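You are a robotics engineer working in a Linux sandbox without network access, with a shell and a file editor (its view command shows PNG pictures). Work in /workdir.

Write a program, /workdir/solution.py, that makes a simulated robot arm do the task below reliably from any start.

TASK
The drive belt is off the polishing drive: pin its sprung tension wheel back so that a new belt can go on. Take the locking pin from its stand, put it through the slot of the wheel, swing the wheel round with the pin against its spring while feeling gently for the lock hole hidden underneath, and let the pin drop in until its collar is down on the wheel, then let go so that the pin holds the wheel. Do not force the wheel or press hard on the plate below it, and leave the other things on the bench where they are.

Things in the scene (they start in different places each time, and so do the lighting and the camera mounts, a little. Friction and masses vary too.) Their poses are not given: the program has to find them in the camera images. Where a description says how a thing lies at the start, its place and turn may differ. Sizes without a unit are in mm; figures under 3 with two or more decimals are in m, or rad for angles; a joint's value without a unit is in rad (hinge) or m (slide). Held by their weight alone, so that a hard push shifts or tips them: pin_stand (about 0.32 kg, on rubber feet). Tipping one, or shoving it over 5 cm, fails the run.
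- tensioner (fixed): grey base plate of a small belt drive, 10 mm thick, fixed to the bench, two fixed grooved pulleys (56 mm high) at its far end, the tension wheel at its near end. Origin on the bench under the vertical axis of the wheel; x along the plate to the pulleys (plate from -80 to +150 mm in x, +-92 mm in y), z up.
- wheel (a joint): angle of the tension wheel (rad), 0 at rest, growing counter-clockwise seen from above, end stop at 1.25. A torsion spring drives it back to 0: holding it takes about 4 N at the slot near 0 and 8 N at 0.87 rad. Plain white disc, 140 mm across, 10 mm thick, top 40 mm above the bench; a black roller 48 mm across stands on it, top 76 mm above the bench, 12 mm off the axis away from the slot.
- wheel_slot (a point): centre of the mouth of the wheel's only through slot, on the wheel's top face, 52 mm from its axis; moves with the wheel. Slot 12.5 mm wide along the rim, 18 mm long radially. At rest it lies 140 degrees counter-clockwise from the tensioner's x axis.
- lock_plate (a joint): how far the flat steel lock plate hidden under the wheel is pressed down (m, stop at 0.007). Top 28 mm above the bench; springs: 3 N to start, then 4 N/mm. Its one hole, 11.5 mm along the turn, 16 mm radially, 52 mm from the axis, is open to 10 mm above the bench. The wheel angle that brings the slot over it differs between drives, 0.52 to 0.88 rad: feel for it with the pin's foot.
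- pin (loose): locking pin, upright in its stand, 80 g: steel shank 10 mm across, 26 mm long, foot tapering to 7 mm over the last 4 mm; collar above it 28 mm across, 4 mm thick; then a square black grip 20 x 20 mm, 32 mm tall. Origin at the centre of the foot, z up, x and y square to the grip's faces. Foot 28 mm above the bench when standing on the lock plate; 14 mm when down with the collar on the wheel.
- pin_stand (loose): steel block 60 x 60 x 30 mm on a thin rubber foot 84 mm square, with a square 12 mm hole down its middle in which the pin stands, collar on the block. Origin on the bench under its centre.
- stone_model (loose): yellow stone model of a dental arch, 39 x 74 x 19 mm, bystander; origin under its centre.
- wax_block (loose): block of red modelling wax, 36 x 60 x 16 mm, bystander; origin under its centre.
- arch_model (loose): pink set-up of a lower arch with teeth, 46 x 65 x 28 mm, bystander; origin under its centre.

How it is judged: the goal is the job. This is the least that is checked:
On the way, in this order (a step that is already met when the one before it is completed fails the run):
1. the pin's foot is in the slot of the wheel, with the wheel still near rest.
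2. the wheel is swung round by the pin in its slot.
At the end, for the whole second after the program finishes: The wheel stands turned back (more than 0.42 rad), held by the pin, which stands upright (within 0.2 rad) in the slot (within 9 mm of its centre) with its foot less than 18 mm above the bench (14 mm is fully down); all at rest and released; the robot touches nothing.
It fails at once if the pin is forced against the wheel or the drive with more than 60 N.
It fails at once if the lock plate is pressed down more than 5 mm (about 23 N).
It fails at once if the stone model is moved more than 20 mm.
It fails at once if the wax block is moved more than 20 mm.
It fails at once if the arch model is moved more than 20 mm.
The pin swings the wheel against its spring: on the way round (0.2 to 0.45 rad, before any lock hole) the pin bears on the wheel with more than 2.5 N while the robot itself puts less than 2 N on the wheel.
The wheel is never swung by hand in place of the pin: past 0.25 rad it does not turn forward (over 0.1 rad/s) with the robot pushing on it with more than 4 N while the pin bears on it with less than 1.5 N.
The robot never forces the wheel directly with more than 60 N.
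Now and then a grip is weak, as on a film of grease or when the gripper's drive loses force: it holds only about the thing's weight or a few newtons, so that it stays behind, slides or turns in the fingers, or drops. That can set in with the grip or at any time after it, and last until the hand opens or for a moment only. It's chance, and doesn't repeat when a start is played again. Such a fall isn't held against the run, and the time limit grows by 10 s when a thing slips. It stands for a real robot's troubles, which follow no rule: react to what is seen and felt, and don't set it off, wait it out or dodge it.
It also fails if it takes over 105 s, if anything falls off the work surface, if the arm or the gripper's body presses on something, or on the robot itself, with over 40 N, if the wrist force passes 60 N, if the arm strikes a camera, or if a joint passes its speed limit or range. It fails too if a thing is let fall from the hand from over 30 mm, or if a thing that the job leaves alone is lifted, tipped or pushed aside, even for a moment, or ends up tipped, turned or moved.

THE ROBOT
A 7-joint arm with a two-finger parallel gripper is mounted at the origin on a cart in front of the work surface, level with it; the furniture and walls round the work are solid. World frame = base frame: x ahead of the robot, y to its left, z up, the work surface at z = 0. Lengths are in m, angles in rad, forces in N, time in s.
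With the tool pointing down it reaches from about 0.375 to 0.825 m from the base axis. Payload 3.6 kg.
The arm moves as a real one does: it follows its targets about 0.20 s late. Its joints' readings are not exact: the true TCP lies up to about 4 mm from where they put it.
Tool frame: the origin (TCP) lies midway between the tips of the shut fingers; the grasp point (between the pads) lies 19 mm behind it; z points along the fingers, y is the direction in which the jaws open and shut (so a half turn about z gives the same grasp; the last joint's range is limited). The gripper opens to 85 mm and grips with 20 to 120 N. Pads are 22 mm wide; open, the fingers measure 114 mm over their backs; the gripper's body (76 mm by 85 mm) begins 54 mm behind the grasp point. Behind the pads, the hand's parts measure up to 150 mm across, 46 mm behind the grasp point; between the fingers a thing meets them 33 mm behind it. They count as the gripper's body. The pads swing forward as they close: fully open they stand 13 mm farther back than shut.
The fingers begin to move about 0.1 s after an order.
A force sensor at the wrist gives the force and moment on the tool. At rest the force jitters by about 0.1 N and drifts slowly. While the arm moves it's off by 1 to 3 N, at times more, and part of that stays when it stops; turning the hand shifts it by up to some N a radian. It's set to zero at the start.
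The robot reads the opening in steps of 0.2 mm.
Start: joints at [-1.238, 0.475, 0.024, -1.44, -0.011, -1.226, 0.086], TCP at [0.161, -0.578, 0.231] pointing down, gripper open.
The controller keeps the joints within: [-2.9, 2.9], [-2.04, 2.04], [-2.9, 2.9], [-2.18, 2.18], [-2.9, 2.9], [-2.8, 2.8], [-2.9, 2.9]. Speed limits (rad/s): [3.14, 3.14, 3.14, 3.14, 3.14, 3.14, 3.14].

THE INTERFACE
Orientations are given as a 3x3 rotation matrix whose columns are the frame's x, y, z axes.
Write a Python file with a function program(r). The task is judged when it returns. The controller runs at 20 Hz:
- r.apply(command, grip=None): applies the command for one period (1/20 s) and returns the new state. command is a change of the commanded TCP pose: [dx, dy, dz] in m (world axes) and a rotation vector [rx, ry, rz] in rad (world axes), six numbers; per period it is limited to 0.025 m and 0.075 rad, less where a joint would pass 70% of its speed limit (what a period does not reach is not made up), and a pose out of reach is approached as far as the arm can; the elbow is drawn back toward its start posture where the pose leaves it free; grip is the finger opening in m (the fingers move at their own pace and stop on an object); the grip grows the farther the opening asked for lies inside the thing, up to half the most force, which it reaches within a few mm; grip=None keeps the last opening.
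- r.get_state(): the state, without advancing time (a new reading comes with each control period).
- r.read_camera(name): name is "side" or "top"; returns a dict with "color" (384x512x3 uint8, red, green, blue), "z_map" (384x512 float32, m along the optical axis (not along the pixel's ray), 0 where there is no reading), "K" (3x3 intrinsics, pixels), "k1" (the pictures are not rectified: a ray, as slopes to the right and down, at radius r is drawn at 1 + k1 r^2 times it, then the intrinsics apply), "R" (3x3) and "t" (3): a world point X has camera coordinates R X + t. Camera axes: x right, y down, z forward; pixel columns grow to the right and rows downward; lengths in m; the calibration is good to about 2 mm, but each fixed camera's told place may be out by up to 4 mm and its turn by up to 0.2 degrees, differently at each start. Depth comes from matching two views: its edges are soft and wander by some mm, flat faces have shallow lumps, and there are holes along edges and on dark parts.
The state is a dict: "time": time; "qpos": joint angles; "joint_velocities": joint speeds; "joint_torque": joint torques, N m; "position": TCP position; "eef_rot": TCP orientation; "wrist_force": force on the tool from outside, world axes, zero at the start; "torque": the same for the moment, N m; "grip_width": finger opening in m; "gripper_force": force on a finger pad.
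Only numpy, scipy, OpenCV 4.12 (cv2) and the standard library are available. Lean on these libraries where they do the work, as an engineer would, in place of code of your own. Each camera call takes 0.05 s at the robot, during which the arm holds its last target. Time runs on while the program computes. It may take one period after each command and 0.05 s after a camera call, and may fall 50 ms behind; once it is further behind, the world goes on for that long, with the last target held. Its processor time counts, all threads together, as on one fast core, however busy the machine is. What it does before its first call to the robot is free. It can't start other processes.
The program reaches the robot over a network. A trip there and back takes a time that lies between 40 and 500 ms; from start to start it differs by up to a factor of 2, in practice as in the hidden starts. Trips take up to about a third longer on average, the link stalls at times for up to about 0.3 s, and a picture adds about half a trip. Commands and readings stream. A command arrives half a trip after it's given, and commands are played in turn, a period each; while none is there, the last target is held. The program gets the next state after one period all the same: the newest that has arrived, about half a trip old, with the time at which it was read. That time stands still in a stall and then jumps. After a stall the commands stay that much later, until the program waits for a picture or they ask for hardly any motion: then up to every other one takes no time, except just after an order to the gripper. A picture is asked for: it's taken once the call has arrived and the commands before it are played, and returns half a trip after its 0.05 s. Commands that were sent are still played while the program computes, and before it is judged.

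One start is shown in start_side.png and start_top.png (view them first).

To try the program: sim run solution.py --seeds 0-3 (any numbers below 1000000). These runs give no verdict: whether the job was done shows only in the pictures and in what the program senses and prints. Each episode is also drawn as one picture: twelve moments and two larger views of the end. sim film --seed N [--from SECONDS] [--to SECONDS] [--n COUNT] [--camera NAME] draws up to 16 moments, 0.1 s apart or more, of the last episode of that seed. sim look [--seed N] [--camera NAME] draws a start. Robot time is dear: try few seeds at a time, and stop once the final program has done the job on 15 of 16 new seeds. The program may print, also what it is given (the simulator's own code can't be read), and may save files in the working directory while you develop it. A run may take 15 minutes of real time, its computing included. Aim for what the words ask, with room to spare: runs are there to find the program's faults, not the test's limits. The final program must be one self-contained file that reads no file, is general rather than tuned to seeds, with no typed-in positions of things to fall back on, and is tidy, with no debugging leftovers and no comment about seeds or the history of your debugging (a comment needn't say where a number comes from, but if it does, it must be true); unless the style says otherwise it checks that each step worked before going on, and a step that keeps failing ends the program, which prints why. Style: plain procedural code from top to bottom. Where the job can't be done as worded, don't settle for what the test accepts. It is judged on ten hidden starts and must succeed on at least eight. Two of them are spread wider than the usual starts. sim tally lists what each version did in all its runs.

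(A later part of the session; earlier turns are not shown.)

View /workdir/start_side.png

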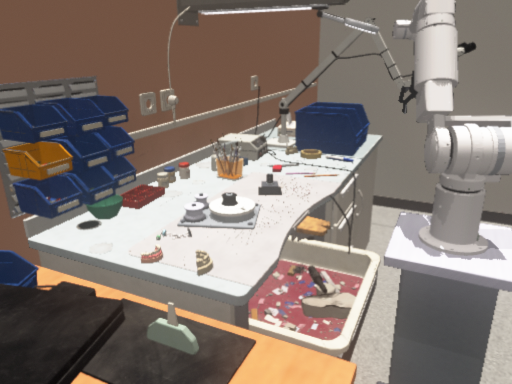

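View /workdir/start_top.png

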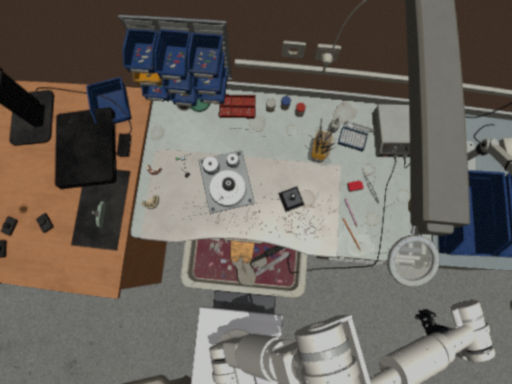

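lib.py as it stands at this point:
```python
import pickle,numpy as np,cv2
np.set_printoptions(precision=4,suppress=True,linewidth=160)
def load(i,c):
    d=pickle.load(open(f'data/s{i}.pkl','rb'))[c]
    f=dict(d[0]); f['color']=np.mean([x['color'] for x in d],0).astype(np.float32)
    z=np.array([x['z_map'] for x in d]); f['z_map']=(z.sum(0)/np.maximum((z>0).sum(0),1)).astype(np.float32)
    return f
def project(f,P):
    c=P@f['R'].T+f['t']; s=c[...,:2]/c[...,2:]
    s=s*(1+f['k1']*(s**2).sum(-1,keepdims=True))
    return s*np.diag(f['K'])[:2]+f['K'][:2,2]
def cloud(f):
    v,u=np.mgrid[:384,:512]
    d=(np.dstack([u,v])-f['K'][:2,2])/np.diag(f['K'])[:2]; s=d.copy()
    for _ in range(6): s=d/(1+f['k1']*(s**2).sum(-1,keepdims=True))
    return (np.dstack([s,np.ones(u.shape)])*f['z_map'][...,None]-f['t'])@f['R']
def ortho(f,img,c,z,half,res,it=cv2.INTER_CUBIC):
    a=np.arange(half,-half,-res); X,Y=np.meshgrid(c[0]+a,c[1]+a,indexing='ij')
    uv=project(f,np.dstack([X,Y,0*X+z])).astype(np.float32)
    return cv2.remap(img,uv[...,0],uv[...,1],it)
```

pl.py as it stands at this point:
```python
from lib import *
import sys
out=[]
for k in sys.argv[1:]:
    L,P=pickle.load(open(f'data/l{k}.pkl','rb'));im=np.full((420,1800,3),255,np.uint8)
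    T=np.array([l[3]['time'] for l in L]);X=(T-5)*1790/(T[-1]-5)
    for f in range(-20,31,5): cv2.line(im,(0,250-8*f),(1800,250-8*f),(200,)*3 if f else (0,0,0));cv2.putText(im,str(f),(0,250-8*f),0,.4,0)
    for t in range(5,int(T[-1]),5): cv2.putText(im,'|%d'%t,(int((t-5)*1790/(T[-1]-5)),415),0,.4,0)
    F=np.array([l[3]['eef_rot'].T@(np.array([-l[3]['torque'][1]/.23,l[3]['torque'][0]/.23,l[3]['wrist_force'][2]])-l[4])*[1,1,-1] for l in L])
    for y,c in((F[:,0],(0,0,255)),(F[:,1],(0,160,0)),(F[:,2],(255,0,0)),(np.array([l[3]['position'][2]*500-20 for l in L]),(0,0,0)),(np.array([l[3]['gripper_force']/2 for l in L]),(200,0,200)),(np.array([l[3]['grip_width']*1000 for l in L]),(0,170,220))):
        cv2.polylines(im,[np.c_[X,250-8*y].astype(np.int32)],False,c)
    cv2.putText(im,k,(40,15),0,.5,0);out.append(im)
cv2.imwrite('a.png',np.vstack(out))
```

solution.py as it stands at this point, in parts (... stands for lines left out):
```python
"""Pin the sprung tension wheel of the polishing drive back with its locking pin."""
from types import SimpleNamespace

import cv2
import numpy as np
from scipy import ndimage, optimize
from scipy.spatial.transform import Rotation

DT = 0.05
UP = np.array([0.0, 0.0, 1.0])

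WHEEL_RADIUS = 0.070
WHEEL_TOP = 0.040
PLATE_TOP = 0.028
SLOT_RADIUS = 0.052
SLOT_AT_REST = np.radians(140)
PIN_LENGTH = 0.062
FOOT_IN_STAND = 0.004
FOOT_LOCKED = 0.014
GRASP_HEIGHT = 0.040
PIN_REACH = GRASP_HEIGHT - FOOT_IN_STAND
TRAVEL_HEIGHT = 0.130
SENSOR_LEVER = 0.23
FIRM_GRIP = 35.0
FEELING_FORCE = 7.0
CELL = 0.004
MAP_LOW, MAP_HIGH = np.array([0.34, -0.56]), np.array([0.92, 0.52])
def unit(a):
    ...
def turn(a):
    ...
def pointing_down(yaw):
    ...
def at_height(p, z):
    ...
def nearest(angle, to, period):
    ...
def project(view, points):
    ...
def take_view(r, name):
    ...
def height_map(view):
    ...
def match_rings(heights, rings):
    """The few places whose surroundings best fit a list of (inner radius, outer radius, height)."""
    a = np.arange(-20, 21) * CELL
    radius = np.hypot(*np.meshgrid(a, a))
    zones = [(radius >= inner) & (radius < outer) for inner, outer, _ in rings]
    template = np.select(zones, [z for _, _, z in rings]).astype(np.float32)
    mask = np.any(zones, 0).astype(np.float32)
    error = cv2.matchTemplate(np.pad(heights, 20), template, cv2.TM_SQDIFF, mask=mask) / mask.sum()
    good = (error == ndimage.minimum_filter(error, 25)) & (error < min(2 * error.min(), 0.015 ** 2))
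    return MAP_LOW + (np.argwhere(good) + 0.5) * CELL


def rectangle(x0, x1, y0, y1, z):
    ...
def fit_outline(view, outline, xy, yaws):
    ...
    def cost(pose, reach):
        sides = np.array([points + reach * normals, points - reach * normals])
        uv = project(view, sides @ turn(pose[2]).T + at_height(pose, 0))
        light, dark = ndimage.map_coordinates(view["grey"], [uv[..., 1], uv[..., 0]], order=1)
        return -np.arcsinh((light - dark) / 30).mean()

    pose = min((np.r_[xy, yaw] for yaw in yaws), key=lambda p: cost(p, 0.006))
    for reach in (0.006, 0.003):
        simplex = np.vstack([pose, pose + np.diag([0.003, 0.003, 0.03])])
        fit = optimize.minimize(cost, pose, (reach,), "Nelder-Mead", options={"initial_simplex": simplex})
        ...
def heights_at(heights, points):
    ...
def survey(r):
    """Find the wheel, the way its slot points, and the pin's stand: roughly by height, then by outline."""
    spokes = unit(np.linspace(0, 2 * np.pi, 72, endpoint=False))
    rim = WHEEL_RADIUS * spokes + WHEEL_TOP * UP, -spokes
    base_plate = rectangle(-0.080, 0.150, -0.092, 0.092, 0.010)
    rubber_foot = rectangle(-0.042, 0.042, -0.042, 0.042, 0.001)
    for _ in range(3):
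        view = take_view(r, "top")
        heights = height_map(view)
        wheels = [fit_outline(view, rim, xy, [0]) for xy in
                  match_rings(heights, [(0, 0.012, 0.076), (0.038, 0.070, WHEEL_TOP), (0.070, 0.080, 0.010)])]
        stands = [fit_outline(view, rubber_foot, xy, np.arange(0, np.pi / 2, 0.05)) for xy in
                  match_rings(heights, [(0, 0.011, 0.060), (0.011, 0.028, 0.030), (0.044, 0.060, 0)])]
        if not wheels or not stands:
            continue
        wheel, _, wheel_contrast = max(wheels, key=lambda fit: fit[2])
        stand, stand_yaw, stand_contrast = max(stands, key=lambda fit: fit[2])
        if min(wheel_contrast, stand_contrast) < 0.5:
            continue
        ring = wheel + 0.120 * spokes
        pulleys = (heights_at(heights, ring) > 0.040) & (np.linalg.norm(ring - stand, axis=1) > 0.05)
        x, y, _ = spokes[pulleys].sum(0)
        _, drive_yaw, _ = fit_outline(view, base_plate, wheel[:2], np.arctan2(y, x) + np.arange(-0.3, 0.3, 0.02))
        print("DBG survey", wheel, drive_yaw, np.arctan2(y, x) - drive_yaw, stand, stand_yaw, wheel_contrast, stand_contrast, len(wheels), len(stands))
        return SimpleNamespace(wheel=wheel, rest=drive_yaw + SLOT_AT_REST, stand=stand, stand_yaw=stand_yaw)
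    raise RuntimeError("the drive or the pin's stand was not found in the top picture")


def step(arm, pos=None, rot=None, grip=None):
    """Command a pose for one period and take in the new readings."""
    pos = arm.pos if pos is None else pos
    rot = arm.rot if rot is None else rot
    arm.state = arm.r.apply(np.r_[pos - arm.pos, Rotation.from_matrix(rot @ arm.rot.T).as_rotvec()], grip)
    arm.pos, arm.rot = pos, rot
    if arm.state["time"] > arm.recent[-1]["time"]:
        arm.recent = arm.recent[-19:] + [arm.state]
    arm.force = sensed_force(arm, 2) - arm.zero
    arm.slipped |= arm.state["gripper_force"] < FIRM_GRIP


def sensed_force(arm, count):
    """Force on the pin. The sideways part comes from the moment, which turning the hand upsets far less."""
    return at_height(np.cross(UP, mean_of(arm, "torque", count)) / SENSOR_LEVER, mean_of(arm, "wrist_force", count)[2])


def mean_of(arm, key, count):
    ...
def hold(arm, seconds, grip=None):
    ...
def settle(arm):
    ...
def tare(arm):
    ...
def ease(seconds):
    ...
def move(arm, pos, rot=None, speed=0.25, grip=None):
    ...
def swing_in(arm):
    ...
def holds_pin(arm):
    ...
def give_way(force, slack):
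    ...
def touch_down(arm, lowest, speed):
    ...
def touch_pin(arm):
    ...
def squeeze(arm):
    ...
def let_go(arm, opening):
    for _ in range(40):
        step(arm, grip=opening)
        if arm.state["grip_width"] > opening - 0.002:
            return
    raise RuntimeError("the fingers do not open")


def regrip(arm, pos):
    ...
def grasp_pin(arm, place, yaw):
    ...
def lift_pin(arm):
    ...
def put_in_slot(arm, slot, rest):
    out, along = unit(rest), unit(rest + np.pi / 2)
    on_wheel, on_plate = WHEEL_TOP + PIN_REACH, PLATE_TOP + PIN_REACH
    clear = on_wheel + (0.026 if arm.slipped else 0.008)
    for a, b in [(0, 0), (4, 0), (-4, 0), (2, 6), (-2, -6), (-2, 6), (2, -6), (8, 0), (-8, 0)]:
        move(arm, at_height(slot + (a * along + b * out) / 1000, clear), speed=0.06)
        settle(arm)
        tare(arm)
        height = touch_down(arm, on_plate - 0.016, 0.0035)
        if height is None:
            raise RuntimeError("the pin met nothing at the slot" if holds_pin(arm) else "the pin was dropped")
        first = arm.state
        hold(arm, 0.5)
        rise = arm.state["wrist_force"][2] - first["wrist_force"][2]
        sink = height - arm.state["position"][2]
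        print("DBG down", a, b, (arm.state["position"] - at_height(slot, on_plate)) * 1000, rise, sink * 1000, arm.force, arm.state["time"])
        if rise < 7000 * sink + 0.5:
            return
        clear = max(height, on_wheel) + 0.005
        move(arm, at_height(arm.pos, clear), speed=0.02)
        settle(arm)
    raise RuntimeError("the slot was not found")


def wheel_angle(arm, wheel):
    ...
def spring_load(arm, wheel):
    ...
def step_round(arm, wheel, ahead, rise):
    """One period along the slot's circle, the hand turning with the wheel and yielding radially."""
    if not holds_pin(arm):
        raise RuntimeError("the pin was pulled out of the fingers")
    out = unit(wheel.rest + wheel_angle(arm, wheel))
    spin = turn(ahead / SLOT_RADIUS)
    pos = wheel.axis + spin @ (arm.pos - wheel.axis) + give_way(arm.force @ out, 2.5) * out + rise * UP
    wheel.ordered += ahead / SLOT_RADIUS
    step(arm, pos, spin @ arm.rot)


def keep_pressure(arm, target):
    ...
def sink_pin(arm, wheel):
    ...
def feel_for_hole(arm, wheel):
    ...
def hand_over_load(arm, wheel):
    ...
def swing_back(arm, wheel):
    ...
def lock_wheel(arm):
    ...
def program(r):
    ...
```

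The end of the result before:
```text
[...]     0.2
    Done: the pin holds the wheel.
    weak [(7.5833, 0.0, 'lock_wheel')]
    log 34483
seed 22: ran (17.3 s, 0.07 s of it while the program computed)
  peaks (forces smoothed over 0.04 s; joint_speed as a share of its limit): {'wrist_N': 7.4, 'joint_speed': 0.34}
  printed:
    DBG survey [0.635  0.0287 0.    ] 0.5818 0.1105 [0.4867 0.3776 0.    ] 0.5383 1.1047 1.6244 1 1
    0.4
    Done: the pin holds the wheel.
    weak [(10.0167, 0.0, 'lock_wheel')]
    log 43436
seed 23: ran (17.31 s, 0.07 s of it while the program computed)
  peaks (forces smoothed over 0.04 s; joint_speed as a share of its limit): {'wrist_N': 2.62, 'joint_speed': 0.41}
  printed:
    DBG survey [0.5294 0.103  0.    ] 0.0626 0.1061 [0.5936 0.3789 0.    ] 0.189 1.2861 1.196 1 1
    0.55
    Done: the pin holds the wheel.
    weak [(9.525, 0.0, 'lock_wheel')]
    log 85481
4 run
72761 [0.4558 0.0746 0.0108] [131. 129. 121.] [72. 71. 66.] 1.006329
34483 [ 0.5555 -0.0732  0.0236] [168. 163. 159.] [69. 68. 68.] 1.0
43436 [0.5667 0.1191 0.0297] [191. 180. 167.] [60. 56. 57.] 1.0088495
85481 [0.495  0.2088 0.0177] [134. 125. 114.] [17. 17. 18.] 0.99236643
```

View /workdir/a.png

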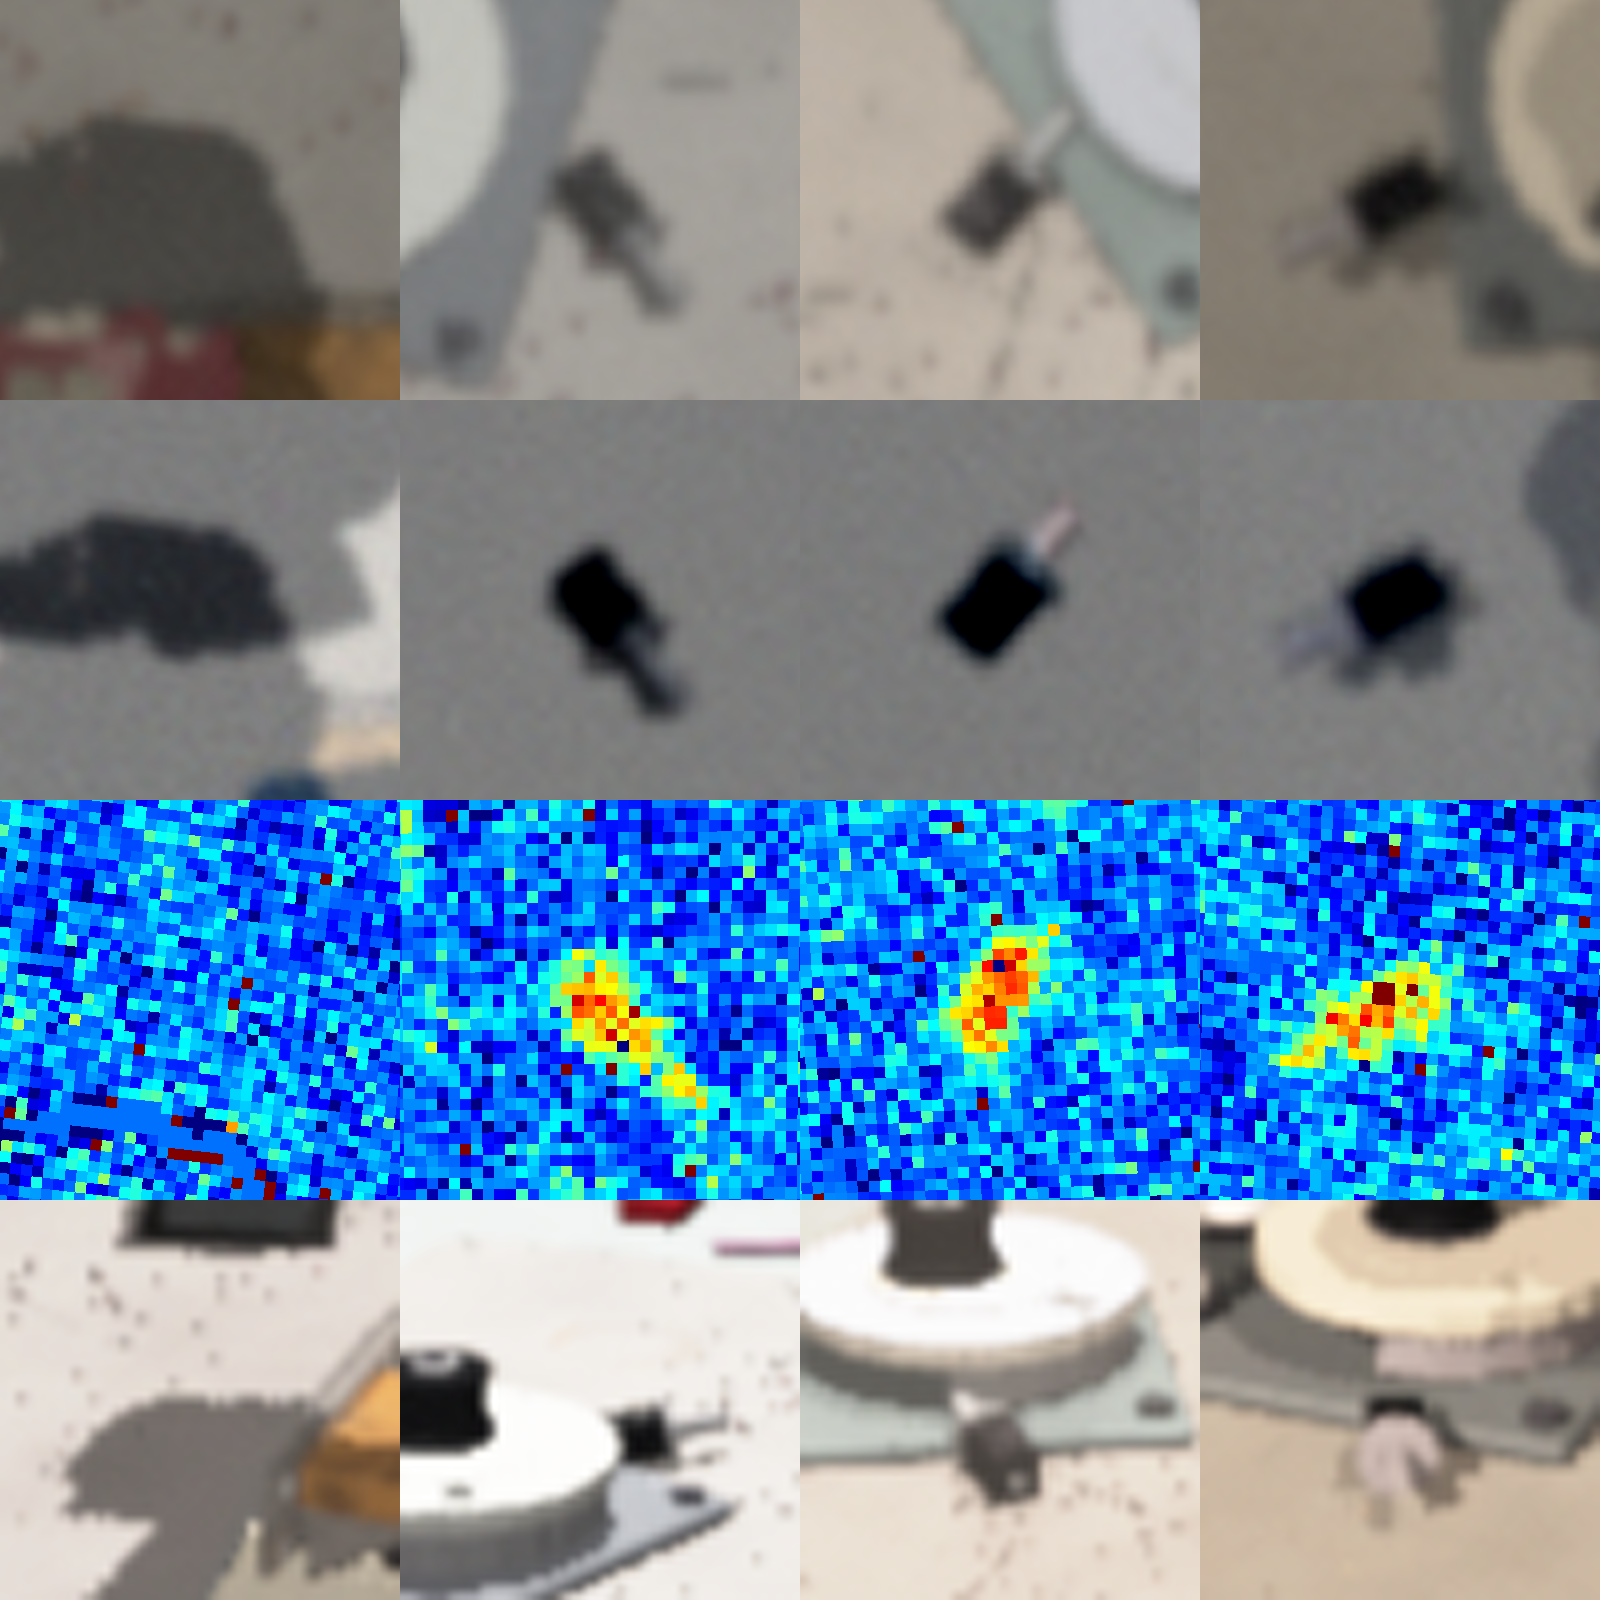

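```bash
cd /workdir; cat > solution.py <<'E'
"""Pin the sprung tension wheel of the polishing drive back with its locking pin.

The top camera finds the drive and the stand. The fingers centre on the pin by touch, which also
measures the camera's offset from the arm. The pin then goes through the slot, slides round on the
lock plate under light pressure until the plate's push vanishes, and is lowered into the hole.
A pin that slips or falls is put back in its stand and taken afresh.
"""
from types import SimpleNamespace

import cv2
import numpy as np
from scipy import ndimage, optimize
from scipy.spatial.transform import Rotation

DT = 0.05
UP = np.array([0.0, 0.0, 1.0])

# The parts (m, rad).
WHEEL_RADIUS = 0.070
WHEEL_TOP = 0.040
PLATE_TOP = 0.028
SLOT_RADIUS = 0.052
SLOT_AT_REST = np.radians(140)
STAND_TOP = 0.030
PIN_LENGTH = 0.062
GRIP_MIDDLE = 0.046                 # from the pin's foot
FOOT_IN_STAND = 0.004
FOOT_LOCKED = 0.014
LYING_SLOPE = np.arctan(4 / 32)     # a pin lying on its collar and grip points its foot up this much

# The hand (m, N).
GRASP_HEIGHT = 0.040
PIN_REACH = GRASP_HEIGHT - FOOT_IN_STAND    # from the TCP down to the foot of the held pin
TRAVEL_HEIGHT = 0.130
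SENSOR_LEVER = 0.23                 # from the wrist sensor to the pin
FIRM_GRIP = 35.0                    # less pad force than this is a weak grip
BEARING_GRIP = 9.0                  # with less than this the wheel's spring can prise the jaws apart
FEELING_FORCE = 7.0

# The height map, which covers the arm's reach over the bench (m).
CELL = 0.004
MAP_LOW, MAP_HIGH = np.array([0.32, -0.56]), np.array([0.92, 0.52])


# ---------------------------------------------------------------- geometry

def unit(angle):
    return np.stack([np.cos(angle), np.sin(angle), np.zeros_like(angle)], -1)


def bearing(v):
    return np.arctan2(v[1], v[0])


def turn(angle, axis=UP):
    return Rotation.from_rotvec(angle * axis).as_matrix()


def pointing_down(yaw):
    return turn(yaw) @ np.diag([1.0, -1.0, -1.0])


def at_height(p, z):
    return np.array([p[0], p[1], z])


def nearest(angle, to, period):
    return to + (angle - to + period / 2) % period - period / 2


# ---------------------------------------------------------------- seeing

def look(r):
    """Take a top picture and add its grey image and a map of heights above the bench."""
    view = dict(r.read_camera("top"))
    rows, cols = np.nonzero(view["z_map"])
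    pixels = np.stack([cols, rows], -1).astype(float)
    slopes = cv2.undistortPoints(pixels[:, None], view["K"], np.array([view["k1"], 0, 0, 0]))[:, 0]
    z = view["z_map"][rows, cols, None]
    points = (np.hstack([slopes * z, z]) - view["t"]) @ view["R"]

    shape = np.round((MAP_HIGH - MAP_LOW) / CELL).astype(int)
    cells = ((points[:, :2] - MAP_LOW) // CELL).astype(int)
    keep = (cells >= 0).all(1) & (cells < shape).all(1) & (points[:, 2] < 0.15)
    heights = np.full(shape, -np.inf)
    np.maximum.at(heights, tuple(cells[keep].T), points[keep, 2])
    filled = ndimage.distance_transform_edt(np.isinf(heights), return_distances=False, return_indices=True)
    heights = heights[tuple(filled)]
    view["heights"] = (heights - np.median(heights[abs(heights) < 0.02])).astype(np.float32)
    view["grey"] = view["color"].mean(2)
    return view


def read_image(view, image, points):
    """Values of an image where the view shows the given world points."""
    c = points @ view["R"].T + view["t"]
    s = c[..., :2] / c[..., 2:]
    uv = s * (1 + view["k1"] * (s ** 2).sum(-1, keepdims=True)) * np.diag(view["K"])[:2] + view["K"][:2, 2]
    return ndimage.map_coordinates(image, [uv[..., 1], uv[..., 0]], order=1)


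def read_map(heights, points):
    cells = (points[..., :2] - MAP_LOW) / CELL - 0.5
    return ndimage.map_coordinates(heights, [cells[..., 0], cells[..., 1]], order=1)


def top_near(view, point):
    return read_map(ndimage.percentile_filter(view["heights"], 95, 7), point[None])[0]


def match_rings(view, rings):
    """The few places whose surroundings best fit a list of (inner radius, outer radius, height)."""
    a = np.arange(-20, 21) * CELL
    radius = np.hypot(*np.meshgrid(a, a))
    zones = [(radius >= inner) & (radius < outer) for inner, outer, _ in rings]
    template = np.select(zones, [z for _, _, z in rings]).astype(np.float32)
    mask = np.any(zones, 0).astype(np.float32)
    heights = np.pad(view["heights"].clip(0), 20)
    error = cv2.matchTemplate(heights, template, cv2.TM_SQDIFF, mask=mask) / mask.sum()
    good = (error == ndimage.minimum_filter(error, 25)) & (error < min(2 * error.min(), 0.015 ** 2))
    return MAP_LOW + (np.argwhere(good) + 0.5) * CELL


def rectangle(x0, x1, y0, y1, z):
    """Points on a level rectangle's sides, and their outward normals."""
    corners = np.array([[x0, y0, z], [x1, y0, z], [x1, y1, z], [x0, y1, z]])
    u = np.linspace(0.1, 0.9, 20)[:, None]
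    points = np.vstack([a + u * (b - a) for a, b in zip(corners, np.roll(corners, -1, 0))])
    return points, np.repeat(unit(np.arange(-1, 3) * np.pi / 2), len(u), 0)


def fit_outline(view, outline, xy, yaws):
    """Fit an outline whose normals point from dark to light. Return its place, yaw and contrast."""
    points, normals = outline

    def cost(pose, reach):
        sides = np.array([points + reach * normals, points - reach * normals])
        light, dark = read_image(view, view["grey"], sides @ turn(pose[2]).T + at_height(pose, 0))
        return -np.arcsinh((light - dark) / 30).mean()

    pose = min((np.r_[xy, yaw] for yaw in yaws), key=lambda p: cost(p, 0.006))
    for reach in (0.006, 0.003):
        simplex = np.vstack([pose, pose + np.diag([0.003, 0.003, 0.03])])
        fit = optimize.minimize(cost, pose, (reach,), "Nelder-Mead", options={"initial_simplex": simplex})
        pose = fit.x
    return at_height(pose, 0), pose[2], -fit.fun


def survey(r):
    """Find the wheel, the way its slot points, and the pin's stand: roughly by height, then by outline."""
    spokes = unit(np.linspace(0, 2 * np.pi, 72, endpoint=False))
    rim = WHEEL_RADIUS * spokes + WHEEL_TOP * UP, -spokes
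    base_plate = rectangle(-0.080, 0.150, -0.092, 0.092, 0.010)
    rubber_foot = rectangle(-0.042, 0.042, -0.042, 0.042, 0.001)
    for _ in range(3):
        view = look(r)
        wheels = [fit_outline(view, rim, xy, [0]) for xy in
                  match_rings(view, [(0, 0.012, 0.076), (0.038, 0.070, WHEEL_TOP), (0.070, 0.080, 0.010)])]
        stands = [fit_outline(view, rubber_foot, xy, np.arange(0, np.pi / 2, 0.05)) for xy in
                  match_rings(view, [(0, 0.011, 0.060), (0.011, 0.028, STAND_TOP), (0.044, 0.060, 0)])]
        if not wheels or not stands:
            continue
        wheel, _, wheel_contrast = max(wheels, key=lambda fit: fit[2])
        stand, stand_yaw, stand_contrast = max(stands, key=lambda fit: fit[2])
        if min(wheel_contrast, stand_contrast) < 0.5:
            continue
        ring = wheel + 0.120 * spokes
        on_pulley = (read_map(view["heights"], ring) > 0.040) & (np.linalg.norm(ring - stand, axis=1) > 0.05)
        yaws = bearing(spokes[on_pulley].sum(0)) + np.arange(-0.3, 0.3, 0.02)
        _, drive_yaw, _ = fit_outline(view, base_plate, wheel[:2], yaws)
        return SimpleNamespace(view=view, wheel=wheel, rest=drive_yaw + SLOT_AT_REST,
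                               stand=stand, stand_yaw=stand_yaw)
    raise RuntimeError("the drive or the pin's stand was not found in the top picture")


def find_fallen_pin(scene, view):
    """Compare a view with the first one. Return the middle of the pin's grip and the way its foot points."""
    darker = scene.view["grey"] - view["grey"]
    higher = ndimage.median_filter(view["heights"].clip(-0.01) - scene.view["heights"].clip(-0.01), 3)
    xy = MAP_LOW + (np.moveaxis(np.indices(higher.shape), 0, -1) + 0.5) * CELL
    surface = np.dstack([xy, view["heights"]])
    score = ndimage.gaussian_filter(higher.clip(0, 0.02) * read_image(view, darker, surface), 1.5)
    if score.max() < 0.25:
        raise RuntimeError("the pin fell and is nowhere to be seen")
    middle = at_height(surface.reshape(-1, 3)[score.argmax()], 0)
    level = max(top_near(view, middle) - 0.012, 0.012)

    def shank_evidence(heading):
        line = at_height(middle, level + 0.004) + np.linspace(0.022, 0.042, 8)[:, None] * unit(heading)
        flank = 0.009 * unit(heading + np.pi / 2)
        left, on, right = read_image(view, darker, np.array([line + flank, line, line - flank])).mean(1)
        return read_map(higher, line).mean() / 0.010 + min(abs(on - left), abs(on - right), abs(on)) / 30

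    heading = max(np.arange(-np.pi, np.pi, 0.05), key=shank_evidence)
    middle, _, _ = fit_outline(view, rectangle(-0.016, 0.016, -0.011, 0.011, level + 0.004), middle[:2], [heading])
    print("DBG fallen", score.max(), middle, level, heading, max(heading + np.arange(-0.3, 0.3, 0.02), key=shank_evidence))
    return at_height(middle, level), max(heading + np.arange(-0.3, 0.3, 0.02), key=shank_evidence)


def find_clear_spot(scene, near):
    """A bare patch of bench for laying the pin across the arm's reach, with room for a hand leaning over
    its grip. Return the place and the way the foot is to point."""
    heights = ndimage.uniform_filter(scene.view["heights"], 3)
    patch = np.mgrid[-0.16:0.061:0.01, -0.05:0.051:0.01, 0:1].reshape(3, -1).T
    headroom = 0.005 + 0.6 * (-patch[:, 0] - 0.06).clip(0)

    def cost(spot):
        place, heading = spot
        found = read_map(heights, place + patch @ turn(heading).T)
        in_the_way = max((found - headroom).max(), 0)
        off_bench = found[patch[:, 0] > -0.05].min() < -0.015
        return 50 * in_the_way + 10 * off_bench + np.linalg.norm(place - near) + np.linalg.norm(place - scene.stand)

    return min(((reach * unit(a), a + side) for reach in np.arange(0.48, 0.67, 0.03)
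                for a in np.arange(-0.4, 0.7, 0.05) for side in (-np.pi / 2, np.pi / 2)), key=cost)


# ---------------------------------------------------------------- moving and feeling

def mean_of(arm, key, count):
    return np.mean([s[key] for s in arm.recent[-count:]], 0)


def sensed_force(arm, count):
    """Force on the pin. The sideways part comes from the moment, which turning the hand upsets far less."""
    sideways = np.cross(UP, mean_of(arm, "torque", count)) / SENSOR_LEVER
    return at_height(sideways, mean_of(arm, "wrist_force", count)[2])


def step(arm, pos=None, rot=None, grip=None):
    """Command a pose for one period and take in the new readings."""
    pos = arm.pos if pos is None else pos
    rot = arm.rot if rot is None else rot
    arm.state = arm.r.apply(np.r_[pos - arm.pos, Rotation.from_matrix(rot @ arm.rot.T).as_rotvec()], grip)
    arm.pos, arm.rot = pos, rot
    if arm.state["time"] > arm.recent[-1]["time"]:
        arm.recent = arm.recent[-9:] + [arm.state]
    arm.force = sensed_force(arm, 2) - arm.zero
    arm.weakest_grip = min(arm.weakest_grip, arm.state["gripper_force"] * holds_pin(arm))


def holds_pin(arm):
    return arm.state["grip_width"] > 0.016


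def hold(arm, seconds, grip=None):
    for _ in range(round(seconds / DT)):
        step(arm, grip=grip)


def settle(arm):
    """Wait until the readings show the arm at rest on its target."""
    hold(arm, 0.6)
    for _ in range(30):
        track = [s["position"] for s in arm.recent[-5:]]
        if np.ptp(track, axis=0).max() < 0.0003 and np.linalg.norm(track[-1] - arm.pos) < 0.002:
            return
        step(arm)
    if np.linalg.norm(arm.state["position"] - arm.pos) > 0.015:
        raise RuntimeError("the arm did not reach its target")


def settle_and_tare(arm):
    settle(arm)
    arm.zero = sensed_force(arm, 5)
    arm.force = np.zeros(3)


def ease(seconds):
    n = int(max(seconds, 0.25) / DT) + 1
    return 0.5 - 0.5 * np.cos(np.pi * np.arange(1, n + 1) / n)


def move(arm, pos, rot=None, speed=0.25, grip=None):
    p0, r0 = arm.pos, arm.rot
    spin = np.zeros(3) if rot is None else Rotation.from_matrix(rot @ r0.T).as_rotvec()
    for u in ease(max(np.linalg.norm(pos - p0) / speed, np.linalg.norm(spin) / 0.9)):
        step(arm, p0 + u * (pos - p0), Rotation.from_rotvec(u * spin).as_matrix() @ r0, grip)


def rise(arm):
    move(arm, at_height(arm.pos, TRAVEL_HEIGHT), speed=0.12)


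def swing_arm(arm, goal):
    """Swing about the base with the hand drawn in and low, which keeps the arm clear of the bench lamps."""
    start = bearing(arm.pos)
    move(arm, at_height(0.40 * unit(start), TRAVEL_HEIGHT), pointing_down(start))
    for a in start + (goal - start) * ease(abs(goal - start) / 0.7):
        step(arm, at_height(0.40 * unit(a), TRAVEL_HEIGHT), pointing_down(a))


def stand_back_and_look(arm):
    rise(arm)
    swing_arm(arm, -1.0)
    hold(arm, 0.2)
    return look(arm.r)


def give_way(force, slack):
    """The step for one period that yields to the part of a force beyond the slack."""
    return np.clip(force - np.clip(force, -slack, slack), -4, 4) * 0.0007 * DT


def touch_down(arm, lowest, speed):
    """Lower the hand, yielding sideways. Return whether something stopped it."""
    while arm.pos[2] > lowest and holds_pin(arm):
        step(arm, arm.pos + at_height(give_way(arm.force, 1.0), -speed * DT))
        if arm.force[2] > 4.5:
            step(arm, at_height(arm.pos, arm.state["position"][2]))
            return True
    return False


# ---------------------------------------------------------------- taking the pin

def squeeze(arm):
    for opening in np.arange(arm.state["grip_width"] - 0.003, 0.012, -0.001):
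        step(arm, grip=opening)
    hold(arm, 0.5, grip=0.0)
    arm.weakest_grip = arm.state["gripper_force"] * holds_pin(arm)
    arm.gripped_width = arm.state["grip_width"]


def let_go(arm, opening):
    for _ in range(40):
        step(arm, grip=opening)
        if arm.state["grip_width"] > opening - 0.002:
            return
    raise RuntimeError("the fingers do not open")


def touch_pin(arm):
    """Close slowly until one finger meets the pin.
    Return the direction to that finger, the width at contact and the opening last ordered."""
    settle_and_tare(arm)
    for opening in np.arange(0.050, 0.016, -0.0004).clip(0.021):
        free = arm.state
        step(arm, grip=opening)
        if arm.state["gripper_force"] > 0.04:
            break
    width = (free["grip_width"] + arm.state["grip_width"]) / 2
    arm.pos = free["position"]      # at rest and unloaded, the reading is where the target is
    hold(arm, 0.3)
    jaw = arm.rot[:, 1]
    return np.sign((sensed_force(arm, 6) - arm.zero) @ jaw) * jaw, width, opening


def grasp_pin(arm, place, yaw):
    """Centre on the standing pin by touch, one way and then the other, and grip it.
    Return the pin's sideways offset in the hand."""
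    guessed_size = 0.022
    across = yaw + np.copysign(np.pi / 2, bearing(place) - yaw)
    move(arm, at_height(place, 0.11), pointing_down(across), grip=0.058)
    move(arm, at_height(place, GRASP_HEIGHT), speed=0.08)
    first_side, width, _ = touch_pin(arm)
    move(arm, arm.pos + first_side * (width - guessed_size) / 2, speed=0.03, grip=0.064)
    move(arm, arm.pos, pointing_down(yaw))
    step(arm, grip=0.052)
    side, width, opening = touch_pin(arm)

    # The hand shifts as it closes, so that the touching finger stays put and the stand is not dragged.
    start = arm.pos
    while opening > 0.014 and arm.state["gripper_force"] < 3:
        opening -= 0.0005
        step(arm, start + side * max(width - max(opening, guessed_size), 0) / 2, grip=opening)
    size = np.clip(arm.state["grip_width"], 0.020, width)
    move(arm, start + side * (width - size) / 2)
    squeeze(arm)
    if not holds_pin(arm):
        raise RuntimeError("there is no pin in the stand")
    print("DBG grasp", size, arm.state["grip_width"], arm.state["gripper_force"], (arm.pos - place) * 1000, arm.force, arm.state["time"])
    step(arm, arm.pos + at_height(0.0005 * arm.force.clip(-3, 3), 0))
    return arm.rot.T @ first_side * (guessed_size - size) / 2


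def regrip_in_stand(arm, seat, rot):
    """Take a fresh hold of the pin in its stand, at a pose already found by touch."""
    let_go(arm, 0.038)
    move(arm, at_height(seat, arm.pos[2]), rot)
    move(arm, seat, speed=0.08)
    settle(arm)
    squeeze(arm)


def put_in_stand(arm, seat, rot, clearance):
    """Lower the held pin into the stand's hole; seat is where the TCP would be with the pin fully home.
    Return False if the pin was lost on the way."""
    entry = seat[2] + STAND_TOP - FOOT_IN_STAND
    if np.linalg.norm((arm.pos - seat)[:2]) > 0.01:
        rise(arm)
        move(arm, at_height(seat, TRAVEL_HEIGHT), rot, speed=0.2)
    jaw = rot[:, 1]
    for a, b in [(0, 0), (4, 0), (-4, 0), (0, 4), (0, -4), (8, 0), (-8, 0)]:
        move(arm, at_height(seat + (a * np.cross(jaw, UP) + b * jaw) / 1000, entry + clearance), speed=0.06)
        settle_and_tare(arm)
        touch_down(arm, seat[2] + 0.005, 0.007)
        print("DBG stand", a, b, (arm.pos - seat) * 1000, arm.force, arm.state["time"])
        if not holds_pin(arm):
            return False
        if arm.pos[2] < entry - 0.009:
            hold(arm, 0.3)
            return True
        clearance = max(arm.pos[2] - entry, 0) + 0.006
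        move(arm, at_height(arm.pos, entry + clearance), speed=0.02)
        hold(arm, 0.4)
    raise RuntimeError("the pin does not go back into its stand")


def grip_lying_pin(arm, pos, rot):
    """Come down with open jaws astride the lying pin's grip, and close them."""
    move(arm, at_height(pos, arm.pos[2]), rot, grip=0.038)
    move(arm, pos + 0.018 * UP, speed=0.1)
    settle_and_tare(arm)
    touch_down(arm, pos[2], 0.009)
    for _ in range(3):
        squeeze(arm)
        print("DBG lying", arm.pos - pos, arm.force, arm.state["grip_width"], arm.state["qpos"], arm.state["time"])
        if arm.weakest_grip > FIRM_GRIP:
            return
        let_go(arm, 0.038)
    raise RuntimeError("the fallen pin cannot be gripped")


def stand_fallen_pin_up(arm, scene, shift):
    """Find the lost pin and get it back into its stand. It is first laid on a clear spot, so that the hand
    can take it leaning one way and bring it upright by leaning the other way."""
    view = stand_back_and_look(arm)
    if top_near(view, scene.stand) > 0.058:
        swing_arm(arm, -0.5)
        return
    middle, heading = find_fallen_pin(scene, view)
    spot, new_heading = find_clear_spot(scene, middle)
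    print("DBG spot", spot, new_heading, arm.state["time"])
    swing_arm(arm, -0.5)

    # Of the two ways round that the hand can take the pin, use the one that winds the wrist less.
    twist = nearest(new_heading - heading, 0, 2 * np.pi)
    yaw = nearest(heading, (bearing(middle) + bearing(spot) - twist) / 2, np.pi)
    move(arm, at_height(middle, TRAVEL_HEIGHT), pointing_down((yaw + bearing(middle)) / 2))
    grip_lying_pin(arm, middle + shift - 0.006 * UP, pointing_down(yaw))
    laid = arm.pos[2] - middle[2] + 0.012
    rise(arm)
    move(arm, at_height(spot + shift, TRAVEL_HEIGHT), pointing_down(yaw + twist))
    move(arm, at_height(arm.pos, laid + 0.010), speed=0.1)
    settle_and_tare(arm)
    touch_down(arm, 0.0, 0.006)
    if not holds_pin(arm):
        raise RuntimeError("the pin fell again")
    middle = at_height(arm.state["position"], 0.012)
    let_go(arm, 0.038)

    across = unit(new_heading + np.pi / 2)
    leaning = turn(-np.pi / 4 - LYING_SLOPE / 2, across) @ arm.rot
    move(arm, arm.pos + 0.025 * UP, speed=0.08)
    grip_lying_pin(arm, middle + 0.004 * unit(new_heading), leaning)
    foot = middle + GRIP_MIDDLE * turn(-LYING_SLOPE, across) @ unit(new_heading) - arm.state["position"]
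    upright = turn(np.pi / 2 + LYING_SLOPE, across)
    if not put_in_stand(arm, scene.stand + shift + FOOT_IN_STAND * UP - upright @ foot, upright @ leaning, 0.008):
        raise RuntimeError("the pin fell again")
    let_go(arm, 0.045)
    rise(arm)
    move(arm, arm.pos, pointing_down(yaw + twist))
    return new_heading


# ---------------------------------------------------------------- at the wheel

def carry_to_slot(arm, slot, rot):
    """Lift the pin out and bring it over the slot. Return False as soon as the grip proves weak."""
    move(arm, arm.pos + 0.034 * UP, speed=0.04)
    settle(arm)
    if arm.weakest_grip > FIRM_GRIP:
        rise(arm)
        move(arm, at_height(slot, TRAVEL_HEIGHT), rot)
    return arm.weakest_grip > FIRM_GRIP


def put_in_slot(arm, slot, rest):
    """Lower the pin through the slot onto the lock plate, which gives under it as the wheel's face does not.
    Return False if the pin was lost."""
    out, along = unit(rest), unit(rest + np.pi / 2)
    on_wheel = WHEEL_TOP + PIN_REACH
    clear = on_wheel + 0.007
    for a, b in [(0, 0), (4, 0), (-4, 0), (2, 6), (-2, -6), (-2, 6), (2, -6), (8, 0), (-8, 0)]:
        move(arm, at_height(slot + (a * along + b * out) / 1000, clear), speed=0.06)
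        settle_and_tare(arm)
        if not touch_down(arm, PLATE_TOP + PIN_REACH - 0.016, 0.0035):
            return False
        first = arm.state
        hold(arm, 0.5)
        extra_force = arm.state["wrist_force"][2] - first["wrist_force"][2]
        extra_depth = first["position"][2] - arm.state["position"][2]
        print("DBG down", a, b, (arm.state["position"] - at_height(slot, PLATE_TOP + PIN_REACH)) * 1000, extra_force, extra_depth * 1000, arm.force, arm.state["time"])
        sprung = extra_depth > max(0.0004, extra_force / 7000)
        if arm.pos[2] < on_wheel - 0.009 or (sprung and arm.weakest_grip < FIRM_GRIP):
            return True
        clear = max(arm.pos[2], on_wheel) + 0.005
        move(arm, at_height(arm.pos, clear), speed=0.02)
        settle(arm)
    raise RuntimeError("the slot was not found")


def wheel_angle(arm, swing):
    foot = arm.state["position"] + arm.rot @ swing.pin_offset
    return nearest(bearing(foot - swing.axis) - swing.rest, 0, 2 * np.pi)


def spring_load(arm, swing):
    return -arm.force @ unit(swing.rest + wheel_angle(arm, swing) + np.pi / 2)


def step_round(arm, swing, ahead, up):
    """One period along the slot's circle, the hand turning with the wheel and yielding radially."""
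    out = unit(swing.rest + wheel_angle(arm, swing))
    spin = turn(ahead / SLOT_RADIUS)
    pos = swing.axis + spin @ (arm.pos - swing.axis) + give_way(arm.force @ out, 2.5) * out + up * UP
    swing.ordered += ahead / SLOT_RADIUS
    step(arm, pos, spin @ arm.rot)


def keep_pressure(arm, force, gain=0.0003):
    """The upward step for one period that brings the push on the pin towards the given force."""
    return np.clip((arm.force[2] - force) * gain, -0.003, 0.004) * DT


def grip_bears(arm):
    return arm.weakest_grip > BEARING_GRIP and arm.state["grip_width"] < arm.gripped_width + 0.003


def sink_pin(arm, swing):
    """Lower the pin, yielding to the hole's walls. Return whether it went all the way down."""
    top = arm.state["position"][2]
    seated = top - (PLATE_TOP - FOOT_LOCKED) + 0.003
    blocked = 0
    while blocked < 20 and arm.pos[2] > top - 0.030:
        spring = np.interp(wheel_angle(arm, swing), [0, 0.87], [4.0, 8.0])
        step_round(arm, swing, give_way(spring - spring_load(arm, swing), 2.0), keep_pressure(arm, 10.0, 0.0006))
        if arm.force[2] > 6.5 and arm.state["position"][2] < seated:
            return True
        blocked += arm.force[2] > 8
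    return False


def feel_for_hole(arm, swing):
    """Swing the wheel with the pin's foot sliding on the lock plate. Return whether the pin went home."""
    # The joints stick after a descent; a slightly higher target keeps them from sagging as they start again.
    step(arm, arm.pos + 0.0015 * UP)
    while wheel_angle(arm, swing) < 1.05 and swing.ordered < 1.4 and grip_bears(arm):
        speed = np.interp(swing.ordered, [0.05, 0.15, 0.35, 0.47], [0.005, 0.008, 0.008, 0.0025])
        step_round(arm, swing, speed * DT, keep_pressure(arm, FEELING_FORCE))
        plate_gone = wheel_angle(arm, swing) > 0.42 and arm.force[2] < FEELING_FORCE / 2
        caught = spring_load(arm, swing) > 16
        if (plate_gone or caught) and grip_bears(arm):
            print("DBG hole", wheel_angle(arm, swing), swing.ordered, spring_load(arm, swing), arm.state["time"])
            if sink_pin(arm, swing):
                return True
            if caught:
                break
    return False


def hand_over_load(arm, swing):
    """Ease back until the lock hole, not the hand, bears the spring. Return whether it does."""
    step(arm, at_height(arm.pos, arm.state["position"][2]))
    start = wheel_angle(arm, swing)
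    for _ in range(140):
        step_round(arm, swing, -0.003 * DT, 0)
        if spring_load(arm, swing) < 1.5:
            return True
        if wheel_angle(arm, swing) < start - 0.15:
            break
    return False


def back_out(arm, swing):
    """Bring the wheel back to rest and draw the pin out of the slot."""
    while swing.ordered > 0 and holds_pin(arm):
        speed = np.interp(swing.ordered, [0, 0.15], [0.005, 0.015])
        step_round(arm, swing, -speed * DT, keep_pressure(arm, 2.0))
    hold(arm, 0.5)
    if holds_pin(arm) and arm.state["gripper_force"] < BEARING_GRIP:
        # Too weak to lift the pin. It soon topples out of the shallow slot, so the jaws part only briefly.
        hold(arm, 0.15, grip=arm.state["grip_width"] + 0.008)
        hold(arm, 0.8, grip=0.0)
    move(arm, arm.pos + 0.025 * UP, speed=0.03)


# ---------------------------------------------------------------- the job

def lock_wheel(arm):
    scene = survey(arm.r)
    slot_yaw = nearest(scene.rest, -0.5, np.pi)     # the jaws push square along the turn
    slot_rot = pointing_down(slot_yaw)

    swing_arm(arm, -0.5)
    pin_offset = grasp_pin(arm, scene.stand, nearest(scene.stand_yaw, slot_yaw, np.pi / 2))
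    seat, seat_rot = arm.pos, arm.rot
    shift = at_height(seat + seat_rot @ pin_offset - scene.stand, 0)    # from the camera's places to the arm's
    slot = scene.wheel + shift + SLOT_RADIUS * unit(scene.rest)

    for attempt in range(5):
        if attempt > 0:
            seat, pin_offset = at_height(scene.stand + shift, GRASP_HEIGHT), np.zeros(3)
            regrip_in_stand(arm, seat, seat_rot)
        if holds_pin(arm) and arm.weakest_grip < FIRM_GRIP:
            print("The grip is weak: gripping again.")
            continue

        over_slot = slot - slot_rot @ pin_offset
        if carry_to_slot(arm, over_slot, slot_rot) and put_in_slot(arm, over_slot, scene.rest):
            axis = arm.state["position"] + slot_rot @ pin_offset - SLOT_RADIUS * unit(scene.rest)
            swing = SimpleNamespace(axis=axis, rest=scene.rest, pin_offset=pin_offset, ordered=0.0)
            if feel_for_hole(arm, swing) and hand_over_load(arm, swing):
                break
            print("The pin did not lock: bringing the wheel back.")
            back_out(arm, swing)

        if holds_pin(arm):
            print(f"Putting the pin back for a fresh grip (least pad force {arm.weakest_grip:.0f} N).")
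            if put_in_stand(arm, seat, seat_rot, 0.020):
                continue
        print("The pin has left the fingers: looking for it.")
        pin_yaw = stand_fallen_pin_up(arm, scene, shift)
        if pin_yaw is not None:
            seat_rot = pointing_down(nearest(pin_yaw, bearing(seat), np.pi / 2))
    else:
        raise RuntimeError("five tries with a fresh grip did not lock the wheel")

    angle = wheel_angle(arm, swing)
    let_go(arm, 0.045)
    top = top_near(stand_back_and_look(arm), scene.wheel + SLOT_RADIUS * unit(scene.rest + angle))
    if abs(top - FOOT_LOCKED - PIN_LENGTH) > 0.010:
        raise RuntimeError(f"the camera does not show the pin down in the lock hole (top at {1000 * top:.0f} mm)")
    settle(arm)
    print(f"Done: the pin holds the wheel at {angle:.2f} rad; its top is seen {1000 * top:.0f} mm above the bench.")


def program(r):
    state = r.get_state()
    arm = SimpleNamespace(r=r, pos=state["position"], rot=state["eef_rot"], state=state, recent=[state],
                          zero=np.zeros(3), force=np.zeros(3), weakest_grip=0.0, gripped_width=0.0)
    try:
        lock_wheel(arm)
    except RuntimeError as reason:
        print("Stopped:", reason)
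E
cat > off.py <<'E'
from lib import *
import sys,time,glob, solution as S
out=[]
for k in (72761,34483,43436,85481,10747,41782):
    L,P=pickle.load(open(f'data/l{k}.pkl','rb'));V={n:v for i,n,v in P}
    class R: read_camera=staticmethod(lambda n:P[0][2])
    class R2: read_camera=staticmethod(lambda n:V[n])
    t=time.time();sc=S.survey(R);v=S.look(R2);print(k,sc.wheel,sc.rest-S.SLOT_AT_REST,sc.stand,'stand top',S.top_near(sc.view,sc.stand),S.top_near(v,sc.stand))
    try: m,h=S.find_fallen_pin(sc,v)
    except RuntimeError as e: print(e);continue
    sp,h2=S.find_clear_spot(sc,m);print(time.time()-t)
    im=cv2.resize(v['color'][...,::-1],None,fx=4,fy=4,interpolation=2);q=lambda p:tuple(((project(v,p)+.5)*4).astype(int).tolist())
    cv2.line(im,q(m),q(m+.046*S.unit(h)),(0,0,255));cv2.arrowedLine(im,q(sp),q(sp+.046*S.unit(h2)),(255,0,0))
    u,w=q(m);out.append(im[w-250:w+250,u-300:u+300])
while len(out)<6: out.append(out[0]*0)
cv2.imwrite('a.png',np.vstack([np.hstack(out[:3]),np.hstack(out[3:])]))
T=[]
for f in glob.glob('data/l*.pkl'):
    L,P=pickle.load(open(f,'rb'));sc=S.survey(R);T.append(S.top_near(sc.view,sc.stand))
print(np.sort(T))
E
python3 off.py
```

View /workdir/a.png

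```text
72761 [0.6698 0.0401 0.    ] 0.6212097413309792 [ 0.516  -0.1339  0.    ] stand top 0.0676841 0.03253793
the pin fell and is nowhere to be seen
34483 [0.5945 0.0299 0.    ] -0.29875527129762736 [ 0.4767 -0.2458  0.    ] stand top 0.06452054 0.033609763
DBG fallen 1.5917667467642198 [ 0.5574 -0.0729  0.    ] 0.012090718 -2.391592653589796 -2.4315926535897954
0.21907854080200195
43436 [0.635  0.0287 0.    ] 0.5818102130876666 [0.4867 0.3776 0.    ] stand top 0.06779246 0.030469177
DBG fallen 1.9108851718298248 [0.5662 0.1237 0.    ] 0.013611186 -0.6915926535898018 -0.6515926535898016
0.2293410301208496
85481 [0.5294 0.103  0.    ] 0.06259931454479117 [0.5936 0.3789 0.    ] stand top 0.06506488 0.032779604
DBG fallen 1.4040978547092757 [0.4966 0.211  0.    ] 0.012 1.9584073464101888 2.0384073464101893
0.23095703125
10747 [0.6887 0.0546 0.    ] -0.19737871542128138 [ 0.6295 -0.2229  0.    ] stand top 0.06257559 0.03279398
DBG fallen 2.8110968987496667 [0.6355 0.0751 0.    ] 0.11741608 -2.5415926535897952 -2.4815926535897948
0.22391271591186523
41782 [ 0.6698 -0.0164  0.    ] 0.4279264711678743 [0.4622 0.3321 0.    ] stand top 0.066184714 0.03322766
DBG fallen 2.7634966749807264 [ 0.6081 -0.036   0.    ] 0.13098647 -2.7915926535897944 -3.091592653589794
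0.22672009468078613
[0.0619 0.0622 0.0626 0.0629 0.0635 0.0645 0.0647 0.0648 0.0649 0.0649 0.0651 0.0653 0.0654 0.0661 0.0662 0.0665 0.0677 0.0678]
```

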